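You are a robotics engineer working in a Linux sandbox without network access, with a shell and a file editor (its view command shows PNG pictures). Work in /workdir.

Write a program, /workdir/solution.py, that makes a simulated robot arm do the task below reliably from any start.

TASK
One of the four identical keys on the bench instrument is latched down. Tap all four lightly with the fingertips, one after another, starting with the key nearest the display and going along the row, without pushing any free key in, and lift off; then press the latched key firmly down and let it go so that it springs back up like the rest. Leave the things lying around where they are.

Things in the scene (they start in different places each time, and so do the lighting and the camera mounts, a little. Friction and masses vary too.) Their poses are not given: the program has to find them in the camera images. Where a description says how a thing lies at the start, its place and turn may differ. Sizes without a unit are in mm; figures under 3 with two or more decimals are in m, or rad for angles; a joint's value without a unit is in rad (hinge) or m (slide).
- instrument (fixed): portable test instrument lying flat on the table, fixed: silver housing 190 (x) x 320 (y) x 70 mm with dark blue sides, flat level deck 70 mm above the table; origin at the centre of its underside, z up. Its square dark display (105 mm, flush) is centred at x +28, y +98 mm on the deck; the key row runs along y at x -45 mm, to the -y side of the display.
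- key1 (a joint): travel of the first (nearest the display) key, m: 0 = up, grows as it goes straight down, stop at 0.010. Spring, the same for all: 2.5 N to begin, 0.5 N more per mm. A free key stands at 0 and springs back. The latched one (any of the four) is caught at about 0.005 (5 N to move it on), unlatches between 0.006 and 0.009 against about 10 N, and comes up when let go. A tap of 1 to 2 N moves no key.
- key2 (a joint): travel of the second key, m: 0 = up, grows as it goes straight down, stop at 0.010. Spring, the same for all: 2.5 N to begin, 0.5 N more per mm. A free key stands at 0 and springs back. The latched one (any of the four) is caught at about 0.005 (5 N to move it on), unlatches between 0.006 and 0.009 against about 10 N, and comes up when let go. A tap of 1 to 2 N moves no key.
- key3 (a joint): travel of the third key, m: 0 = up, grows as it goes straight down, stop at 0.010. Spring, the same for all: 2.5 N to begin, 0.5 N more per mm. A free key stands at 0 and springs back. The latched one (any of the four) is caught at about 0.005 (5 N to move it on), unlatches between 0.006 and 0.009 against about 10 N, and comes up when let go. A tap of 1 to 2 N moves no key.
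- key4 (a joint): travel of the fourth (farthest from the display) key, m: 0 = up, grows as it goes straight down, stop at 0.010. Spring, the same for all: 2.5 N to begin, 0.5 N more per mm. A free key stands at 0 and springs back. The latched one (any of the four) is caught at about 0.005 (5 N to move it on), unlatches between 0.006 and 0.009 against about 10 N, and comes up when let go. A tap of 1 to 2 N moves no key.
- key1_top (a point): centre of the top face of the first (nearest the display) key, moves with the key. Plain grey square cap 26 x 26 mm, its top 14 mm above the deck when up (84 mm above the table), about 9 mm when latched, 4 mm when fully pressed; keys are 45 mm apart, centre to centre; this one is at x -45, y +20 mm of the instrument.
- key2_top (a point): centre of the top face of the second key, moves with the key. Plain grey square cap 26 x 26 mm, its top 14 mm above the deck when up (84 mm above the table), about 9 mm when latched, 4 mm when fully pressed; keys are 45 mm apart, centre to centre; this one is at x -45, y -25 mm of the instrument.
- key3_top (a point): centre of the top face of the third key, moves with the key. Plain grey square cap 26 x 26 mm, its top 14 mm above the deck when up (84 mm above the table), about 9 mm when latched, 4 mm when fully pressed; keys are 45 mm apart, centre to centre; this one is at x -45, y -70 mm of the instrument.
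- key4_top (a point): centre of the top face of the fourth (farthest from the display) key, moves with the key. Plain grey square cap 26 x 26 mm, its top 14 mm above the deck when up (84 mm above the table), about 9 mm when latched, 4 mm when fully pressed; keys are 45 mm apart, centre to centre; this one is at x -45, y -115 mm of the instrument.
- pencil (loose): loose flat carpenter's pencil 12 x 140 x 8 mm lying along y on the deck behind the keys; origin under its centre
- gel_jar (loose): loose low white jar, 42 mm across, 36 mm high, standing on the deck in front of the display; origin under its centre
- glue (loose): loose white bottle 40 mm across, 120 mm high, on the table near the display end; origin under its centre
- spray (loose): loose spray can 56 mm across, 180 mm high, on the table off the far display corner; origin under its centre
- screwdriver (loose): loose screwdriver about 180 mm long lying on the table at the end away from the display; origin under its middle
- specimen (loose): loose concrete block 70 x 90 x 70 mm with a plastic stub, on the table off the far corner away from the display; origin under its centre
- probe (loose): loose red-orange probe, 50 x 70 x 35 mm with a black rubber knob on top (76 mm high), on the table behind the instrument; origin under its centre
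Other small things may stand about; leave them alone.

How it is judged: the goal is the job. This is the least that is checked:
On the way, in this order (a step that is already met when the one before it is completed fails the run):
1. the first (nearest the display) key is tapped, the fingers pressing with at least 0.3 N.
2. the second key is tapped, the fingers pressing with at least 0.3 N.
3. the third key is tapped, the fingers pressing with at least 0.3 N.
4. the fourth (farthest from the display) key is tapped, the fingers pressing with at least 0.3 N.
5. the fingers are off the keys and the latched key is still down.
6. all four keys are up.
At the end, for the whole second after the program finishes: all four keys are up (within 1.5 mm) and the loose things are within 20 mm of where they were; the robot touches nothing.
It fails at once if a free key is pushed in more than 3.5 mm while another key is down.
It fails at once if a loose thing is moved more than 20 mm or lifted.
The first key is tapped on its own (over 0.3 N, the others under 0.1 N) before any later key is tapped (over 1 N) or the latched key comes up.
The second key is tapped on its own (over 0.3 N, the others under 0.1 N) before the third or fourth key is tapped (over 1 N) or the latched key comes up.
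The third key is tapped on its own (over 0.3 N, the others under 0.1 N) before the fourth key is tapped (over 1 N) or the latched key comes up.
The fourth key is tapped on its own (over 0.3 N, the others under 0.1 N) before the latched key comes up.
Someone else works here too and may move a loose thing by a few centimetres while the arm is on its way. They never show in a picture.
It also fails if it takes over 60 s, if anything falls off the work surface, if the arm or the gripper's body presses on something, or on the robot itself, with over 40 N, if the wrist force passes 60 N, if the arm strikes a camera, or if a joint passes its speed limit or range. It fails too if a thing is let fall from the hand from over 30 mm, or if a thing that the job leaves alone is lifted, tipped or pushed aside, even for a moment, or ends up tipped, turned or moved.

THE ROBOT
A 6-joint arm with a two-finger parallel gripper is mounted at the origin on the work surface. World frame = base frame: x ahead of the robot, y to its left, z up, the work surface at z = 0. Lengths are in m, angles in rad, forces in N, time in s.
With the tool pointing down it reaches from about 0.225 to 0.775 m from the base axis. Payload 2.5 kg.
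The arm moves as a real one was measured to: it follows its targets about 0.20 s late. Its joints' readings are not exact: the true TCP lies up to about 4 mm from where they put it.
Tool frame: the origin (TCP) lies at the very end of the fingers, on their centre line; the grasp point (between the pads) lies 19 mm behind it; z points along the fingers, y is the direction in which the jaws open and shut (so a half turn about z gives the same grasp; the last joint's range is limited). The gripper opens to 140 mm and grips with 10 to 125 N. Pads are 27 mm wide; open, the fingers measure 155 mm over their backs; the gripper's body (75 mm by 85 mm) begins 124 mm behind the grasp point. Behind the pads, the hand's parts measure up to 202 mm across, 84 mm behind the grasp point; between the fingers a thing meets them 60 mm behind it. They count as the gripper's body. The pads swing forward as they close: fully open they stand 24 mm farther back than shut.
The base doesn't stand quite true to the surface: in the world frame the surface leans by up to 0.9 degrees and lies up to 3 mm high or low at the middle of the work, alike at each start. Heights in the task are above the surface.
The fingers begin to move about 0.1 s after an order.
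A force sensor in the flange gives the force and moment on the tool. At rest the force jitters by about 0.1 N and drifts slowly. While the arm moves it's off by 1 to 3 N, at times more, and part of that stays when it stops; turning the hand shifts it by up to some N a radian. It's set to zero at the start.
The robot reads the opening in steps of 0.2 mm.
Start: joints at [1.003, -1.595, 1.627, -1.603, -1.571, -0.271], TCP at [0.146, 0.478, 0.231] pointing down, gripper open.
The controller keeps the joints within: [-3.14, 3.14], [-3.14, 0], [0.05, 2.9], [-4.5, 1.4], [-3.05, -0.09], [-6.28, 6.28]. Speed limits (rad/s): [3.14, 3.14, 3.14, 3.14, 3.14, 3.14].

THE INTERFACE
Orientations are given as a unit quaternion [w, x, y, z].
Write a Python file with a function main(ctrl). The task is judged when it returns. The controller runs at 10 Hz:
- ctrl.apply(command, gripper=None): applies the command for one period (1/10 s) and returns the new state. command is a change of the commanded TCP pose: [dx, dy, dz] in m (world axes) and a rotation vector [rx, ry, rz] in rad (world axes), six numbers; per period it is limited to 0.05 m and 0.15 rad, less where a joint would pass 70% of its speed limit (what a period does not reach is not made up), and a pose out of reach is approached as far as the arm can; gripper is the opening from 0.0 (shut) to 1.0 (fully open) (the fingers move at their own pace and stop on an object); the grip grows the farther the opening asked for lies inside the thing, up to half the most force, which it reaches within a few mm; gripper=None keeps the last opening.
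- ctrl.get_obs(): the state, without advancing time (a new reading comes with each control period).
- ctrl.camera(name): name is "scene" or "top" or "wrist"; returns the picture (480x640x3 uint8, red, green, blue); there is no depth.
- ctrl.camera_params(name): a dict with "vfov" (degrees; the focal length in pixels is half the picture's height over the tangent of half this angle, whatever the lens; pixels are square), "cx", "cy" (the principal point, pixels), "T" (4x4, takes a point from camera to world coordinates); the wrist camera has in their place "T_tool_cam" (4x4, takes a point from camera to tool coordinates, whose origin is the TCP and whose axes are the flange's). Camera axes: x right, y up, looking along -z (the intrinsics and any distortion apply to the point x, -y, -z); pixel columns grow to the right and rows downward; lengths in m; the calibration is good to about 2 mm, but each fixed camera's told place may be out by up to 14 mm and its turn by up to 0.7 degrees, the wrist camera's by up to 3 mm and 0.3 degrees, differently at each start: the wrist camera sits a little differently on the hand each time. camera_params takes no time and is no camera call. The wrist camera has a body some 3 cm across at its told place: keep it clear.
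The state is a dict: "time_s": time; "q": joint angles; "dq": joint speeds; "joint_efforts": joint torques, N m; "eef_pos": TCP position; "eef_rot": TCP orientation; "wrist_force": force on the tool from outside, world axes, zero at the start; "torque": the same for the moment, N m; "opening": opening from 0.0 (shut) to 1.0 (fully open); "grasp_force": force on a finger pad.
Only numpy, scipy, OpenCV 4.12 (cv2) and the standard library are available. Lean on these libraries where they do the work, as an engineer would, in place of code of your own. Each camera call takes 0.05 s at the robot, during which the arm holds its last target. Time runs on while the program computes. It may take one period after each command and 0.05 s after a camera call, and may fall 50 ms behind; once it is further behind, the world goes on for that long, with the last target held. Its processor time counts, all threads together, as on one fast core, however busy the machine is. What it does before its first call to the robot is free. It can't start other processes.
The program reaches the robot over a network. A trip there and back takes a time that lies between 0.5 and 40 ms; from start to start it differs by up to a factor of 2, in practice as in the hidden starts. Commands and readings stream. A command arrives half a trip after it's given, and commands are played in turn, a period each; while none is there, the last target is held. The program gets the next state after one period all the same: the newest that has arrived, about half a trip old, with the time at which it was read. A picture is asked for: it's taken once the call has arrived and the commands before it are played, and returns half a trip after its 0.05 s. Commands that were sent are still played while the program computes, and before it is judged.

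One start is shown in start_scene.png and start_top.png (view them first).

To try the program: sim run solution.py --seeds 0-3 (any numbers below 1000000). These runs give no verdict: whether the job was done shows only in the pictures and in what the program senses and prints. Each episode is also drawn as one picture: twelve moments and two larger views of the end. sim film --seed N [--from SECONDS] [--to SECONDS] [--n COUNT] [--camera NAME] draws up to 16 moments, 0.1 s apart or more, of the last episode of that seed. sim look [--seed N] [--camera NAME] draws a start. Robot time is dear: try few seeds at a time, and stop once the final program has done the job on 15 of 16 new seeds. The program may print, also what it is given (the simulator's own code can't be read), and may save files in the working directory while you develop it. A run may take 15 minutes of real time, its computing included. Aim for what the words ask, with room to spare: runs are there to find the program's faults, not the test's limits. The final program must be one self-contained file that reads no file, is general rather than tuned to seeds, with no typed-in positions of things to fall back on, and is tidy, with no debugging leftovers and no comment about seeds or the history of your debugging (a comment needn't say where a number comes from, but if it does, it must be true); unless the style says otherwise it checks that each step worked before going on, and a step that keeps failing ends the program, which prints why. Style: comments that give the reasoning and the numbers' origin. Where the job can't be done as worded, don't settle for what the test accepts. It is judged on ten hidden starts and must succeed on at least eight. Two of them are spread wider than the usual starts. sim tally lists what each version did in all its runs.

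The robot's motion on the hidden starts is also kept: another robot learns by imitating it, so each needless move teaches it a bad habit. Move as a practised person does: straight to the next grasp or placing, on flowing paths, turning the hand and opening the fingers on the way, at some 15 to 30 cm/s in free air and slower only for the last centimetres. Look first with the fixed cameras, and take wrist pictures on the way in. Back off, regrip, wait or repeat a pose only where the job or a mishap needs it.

View /workdir/start_scene.png

View /workdir/start_top.png

```bash
cd /workdir; ls -la; sim --help; sim run --help; sim look --help; sim film --help; which python python3; python3 -c "import cv2,scipy;print(cv2.__version__)"; nproc
```

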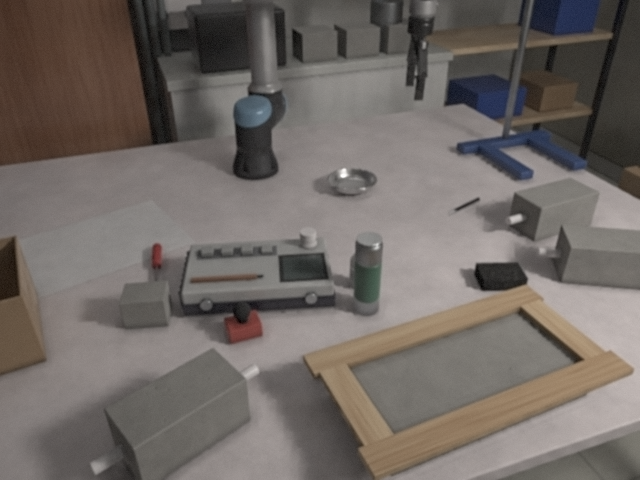

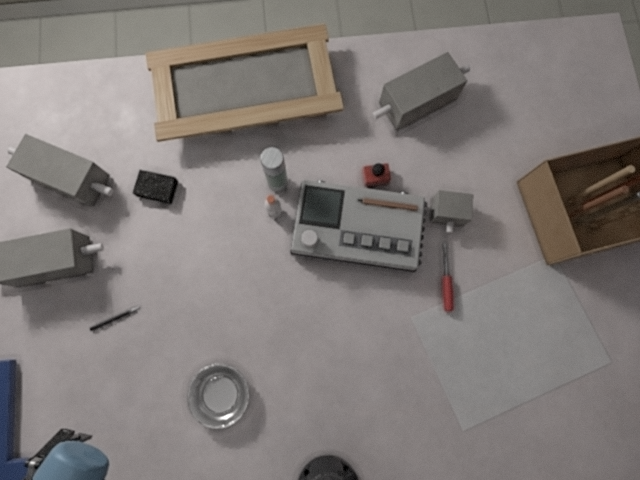

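```text
total 740
drwxr-xr-x  3 agent agent   4096 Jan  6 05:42 .
drwxr-xr-x 23 root  root    4096 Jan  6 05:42 ..
drwxr-xr-x  2 agent agent   4096 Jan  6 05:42 pics
-rw-r--r--  1 agent agent 372165 Jan  1  1970 start_scene.png
-rw-r--r--  1 agent agent 370741 Jan  1  1970 start_top.png
usage: sim [-h] {run,look,film,tally} ...

positional arguments:
  {run,look,film,tally}

options:
  -h, --help            show this help message and exit
usage: sim run [-h] [--seeds SEEDS] [--film] program

positional arguments:
  program

options:
  -h, --help     show this help message and exit
  --seeds SEEDS
  --film
usage: sim look [-h] [--seed SEED] [--camera CAMERA]

options:
  -h, --help       show this help message and exit
  --seed SEED
  --camera CAMERA
usage: sim film [-h] [--seed SEED] [--from START] [--to STOP] [--n N]
                [--camera CAMERA]

options:
  -h, --help       show this help message and exit
  --seed SEED
  --from START
  --to STOP
  --n N
  --camera CAMERA
/bin/python
/bin/python3
4.12.0
4
```

```bash
cd /workdir; for s in 1 2 3; do sim look --seed $s --camera top; done; sim look --seed 1 --camera wrist; sim look --seed 1;  ls pics
cat > grab.py <<'E'
import numpy as np, cv2, pickle, time, os
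def main(ctrl):
    d={'obs':ctrl.get_obs()}
    for n in ['scene','top','wrist']:
        d[n]=ctrl.camera(n); d[n+'_p']=ctrl.camera_params(n)
        print(n,d[n+'_p'])
    print(d['obs'])
    os.makedirs('data',exist_ok=True)
    pickle.dump(d,open('data/s%d.pkl'%len(os.listdir('data')),'wb'))
E
sim run grab.py --seeds 0; ls . data
```

```text
picture: /workdir/pics/look_1.png
picture: /workdir/pics/look_2.png
picture: /workdir/pics/look_3.png
picture: /workdir/pics/look_4.png
picture: /workdir/pics/look_5.png
look_1.png
look_2.png
look_3.png
look_4.png
look_5.png
seed 0: ran (1.47 s)
  peaks (forces smoothed over 0.04 s; joint_speed as a share of its limit): {'wrist_N': 0.02, 'joint_speed': 0.0}
  printed:
    scene {'vfov': 47.63370003232469, 'cx': 309.4363073640123, 'cy': 238.80937179374897, 'T': array([[ 0.3111639 , -0.51236084,  0.80041452,  1.63331193],
           [ 0.95031485,  0.15988602, -0.26709203, -0.3625901 ],
           [ 0.00887241,  0.8437552 ,  0.53665487,  0.78285151],
           [ 0.        ,  0.        ,  0.        ,  1.        ]])}
    top {'vfov': 55.140191896246286, 'cx': 314.26532543318814, 'cy': 240.8491988882823, 'T': array([[-3.03750590e-02,  9.78669378e-01, -2.03183672e-01,
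             3.75997850e-01],
           [-9.99512175e-01, -3.12173946e-02, -9.41349306e-04,
            -3.42641131e-02],
           [-7.26413459e-03,  2.03055960e-01,  9.79140189e-01,
             1.19797558e+00],
           [ 0.00000000e+00,  0.00000000e+00,  0.00000000e+00,
             1.00000000e+00]])}
    wrist {'vfov': 56.97379985836157, 'cx': 322.2794154848435, 'cy': 237.6662177274455, 'T_tool_cam': array([[ 1.44487195e-04,  9.78715126e-01,  2.05223491e-01,
             6.84604530e-02],
           [ 9.99999989e-01, -1.44377407e-04, -1.55091465e-05,
             1.82443036e-02],
           [ 1.44505992e-05,  2.05223491e-01, -9.78715137e-01,
            -2.24546043e-01],
           [ 0.00000000e+00,  0.00000000e+00,  0.00000000e+00,
             1.00000000e+00]])}
    {'time_s': 0.0, 'q': array([ 1.002672, -1.594512,  1.627248, -1.603488, -1.5708  , -0.271368]), 'dq': array([ 5.45682493e-04,  5.06205605e-05, -1.31033748e-03, -6.01082911e-05,
           -5.69882803e-04, -3.06878040e-04]), 'joint_efforts': array([-3.75315312e-01, -2.26233047e+01, -2.37023683e+01, -2.63650364e+00,
           -3.52378070e-02,  1.65002780e-03]), 'eef_pos': array([0.14622866, 0.4781259 , 0.23117984]), 'eef_rot': array([ 9.63989227e-06,  8.03871836e-01,  5.94802548e-01, -2.00415012e-05]), 'wrist_force': array([0., 0., 0.]), 'torque': array([-4.91877605e-05, -6.92087504e-04,  4.18650929e-04]), 'grasp_force': 0.0, 'opening': 1.0006857142857142}
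1 run
.:
data
grab.py
pics
start_scene.png
start_top.png

data:
s0.pkl
```

```bash
cd /workdir; sim run grab.py --seeds 1-11 | grep seed; python3 -c "
import cv2,numpy as np,pickle
D=[pickle.load(open('data/s%d.pkl'%i,'rb')) for i in range(12)]
cv2.imwrite('m.png',np.vstack([np.hstack([d['top'][:,:,::-1] for d in D[i:i+3]]) for i in range(0,12,3)]))
for d in D: print(d['top_p']['T'][:3,3],d['top_p']['vfov'],d['wrist_p']['T_tool_cam'][:3,3],d['wrist_p']['vfov'])
"; ls data
```

View /workdir/m.png

View /workdir/pics/look_4.png

```text
seed 1: ran (1.47 s)
seed 2: ran (1.47 s)
seed 3: ran (1.47 s)
seed 4: ran (1.47 s)
seed 5: ran (1.47 s)
seed 6: ran (1.47 s)
seed 7: ran (1.47 s)
seed 8: ran (1.47 s)
seed 9: ran (1.47 s)
seed 10: ran (1.47 s)
seed 11: ran (1.48 s)
[ 0.37599785 -0.03426411  1.19797558] 55.140191896246286 [ 0.06846045  0.0182443  -0.22454604] 56.97379985836157
[ 0.3488034  -0.02074349  1.21312452] 55.140191896246286 [ 0.0684603   0.01824635 -0.22454471] 56.97379985836157
[ 0.36744101 -0.00768209  1.22717932] 55.140191896246286 [ 0.06846293  0.01824867 -0.22454329] 56.97379985836157
[ 0.37952745 -0.02397798  1.2261569 ] 55.140191896246286 [ 0.06846077  0.01824555 -0.22454525] 56.97379985836157
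[ 0.35149783 -0.03500711  1.2129111 ] 55.140191896246286 [ 0.06845958  0.01824647 -0.22454461] 56.97379985836157
[ 0.36277053 -0.01146251  1.20289126] 55.140191896246286 [ 0.068463    0.01824735 -0.22454415] 56.97379985836157
[ 0.3433967  -0.03433165  1.19921978] 55.140191896246286 [ 0.06845846  0.01824784 -0.22454368] 56.97379985836157
[ 0.3865087  -0.03550136  1.21058066] 55.140191896246286 [ 0.06846017  0.01824603 -0.22454491] 56.97379985836157
[ 0.3847656  -0.01871871  1.21522107] 55.140191896246286 [ 0.0684624   0.01824884 -0.22454315] 56.97379985836157
[ 0.36850514 -0.01962598  1.2214947 ] 55.140191896246286 [ 0.06846391  0.01824774 -0.22454392] 56.97379985836157
[ 0.39053022 -0.03789932  1.22438216] 55.140191896246286 [ 0.06846121  0.01824543 -0.22454534] 56.97379985836157
[ 0.35574581 -0.03172543  1.22680757] 55.140191896246286 [ 0.06846149  0.01825002 -0.22454236] 56.97379985836157
s0.pkl
s1.pkl
s10.pkl
s11.pkl
s2.pkl
s3.pkl
s4.pkl
s5.pkl
s6.pkl
s7.pkl
s8.pkl
s9.pkl
```

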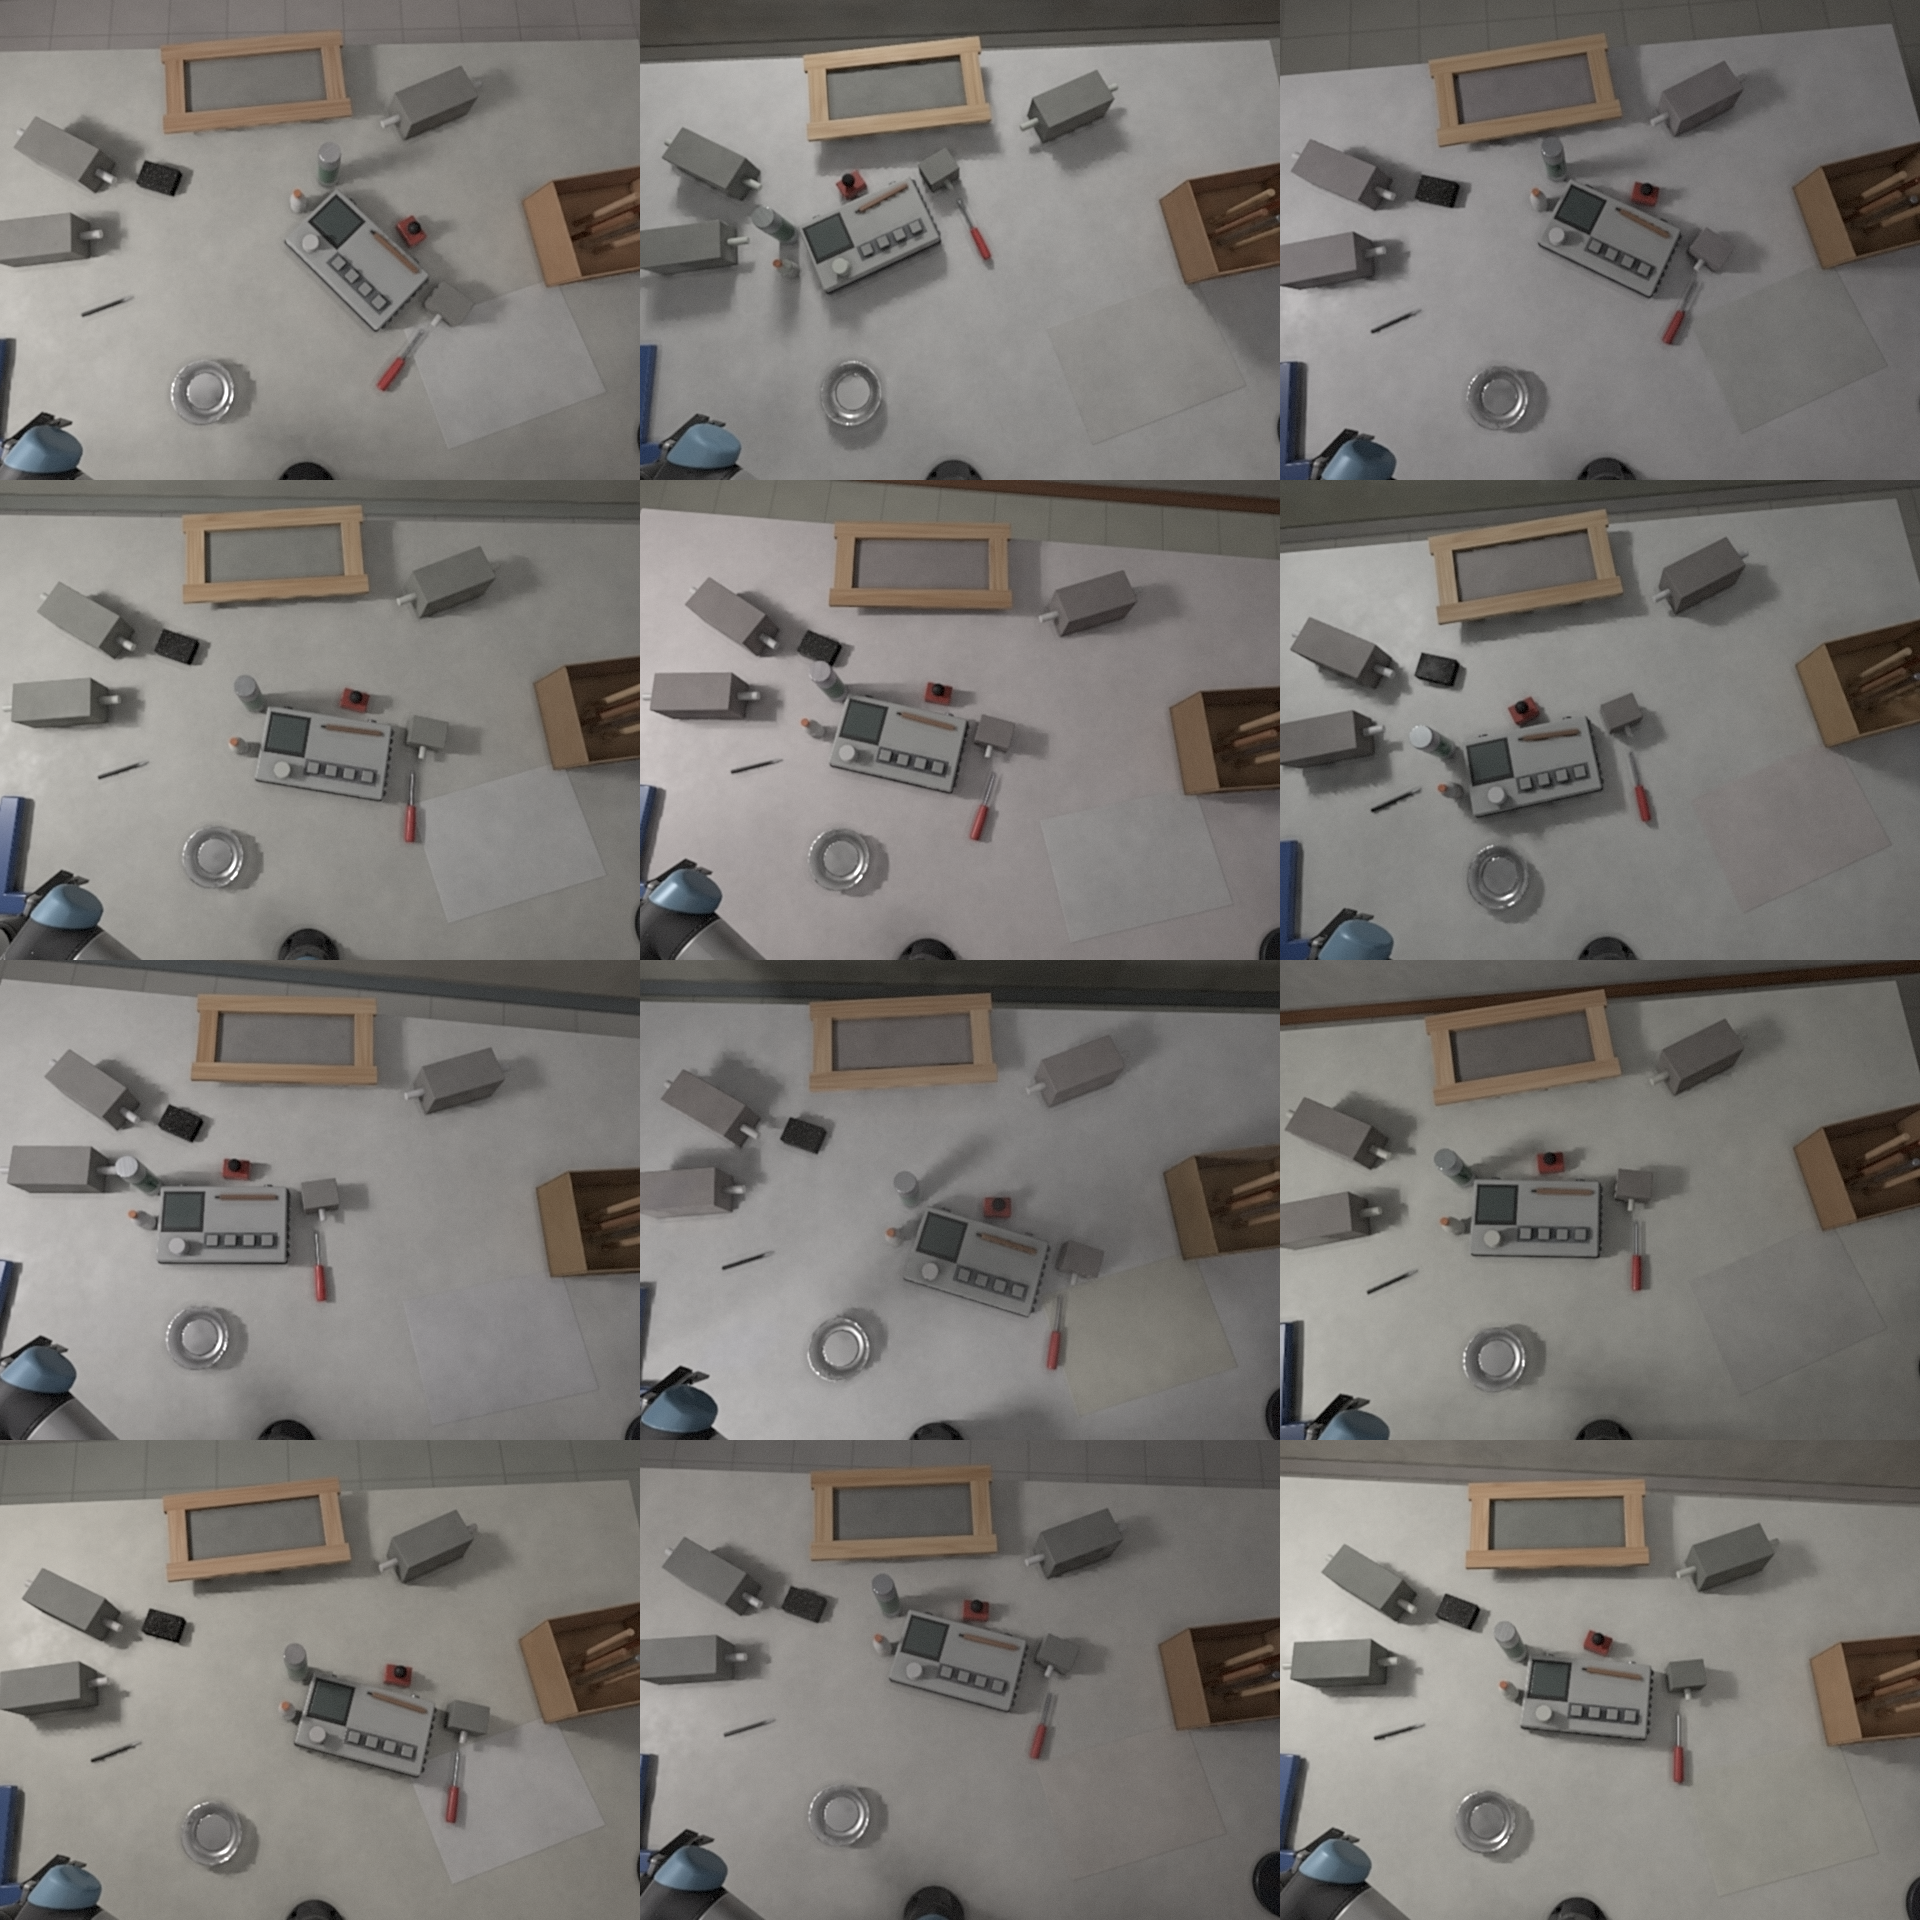

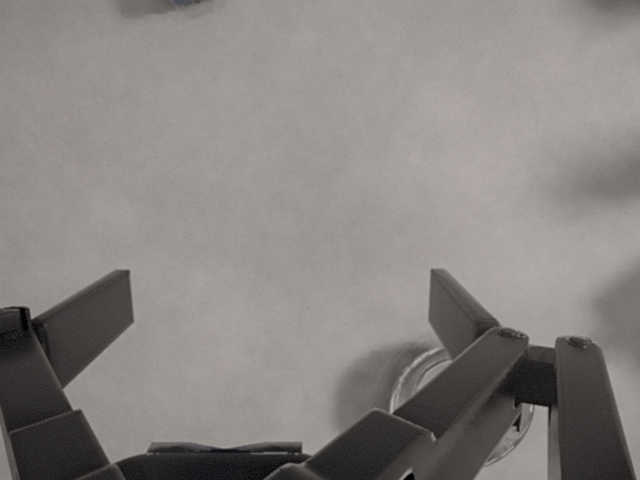

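```bash
cd /workdir; ls; python3 -c "
import cv2,numpy as np,pickle
D=[pickle.load(open('data/s%d.pkl'%i,'rb')) for i in range(12)]
a=cv2.resize(D[6]['top'][190:340,110:330,::-1],None,fx=4,fy=4,interpolation=cv2.INTER_CUBIC)
b=cv2.resize(D[7]['top'][220:370,230:450,::-1],None,fx=4,fy=4,interpolation=cv2.INTER_CUBIC)
cv2.imwrite('m.png',np.hstack([a,b]))
"
```

View /workdir/m.png

```text
data
grab.py
m.png
pics
start_scene.png
start_top.png
```

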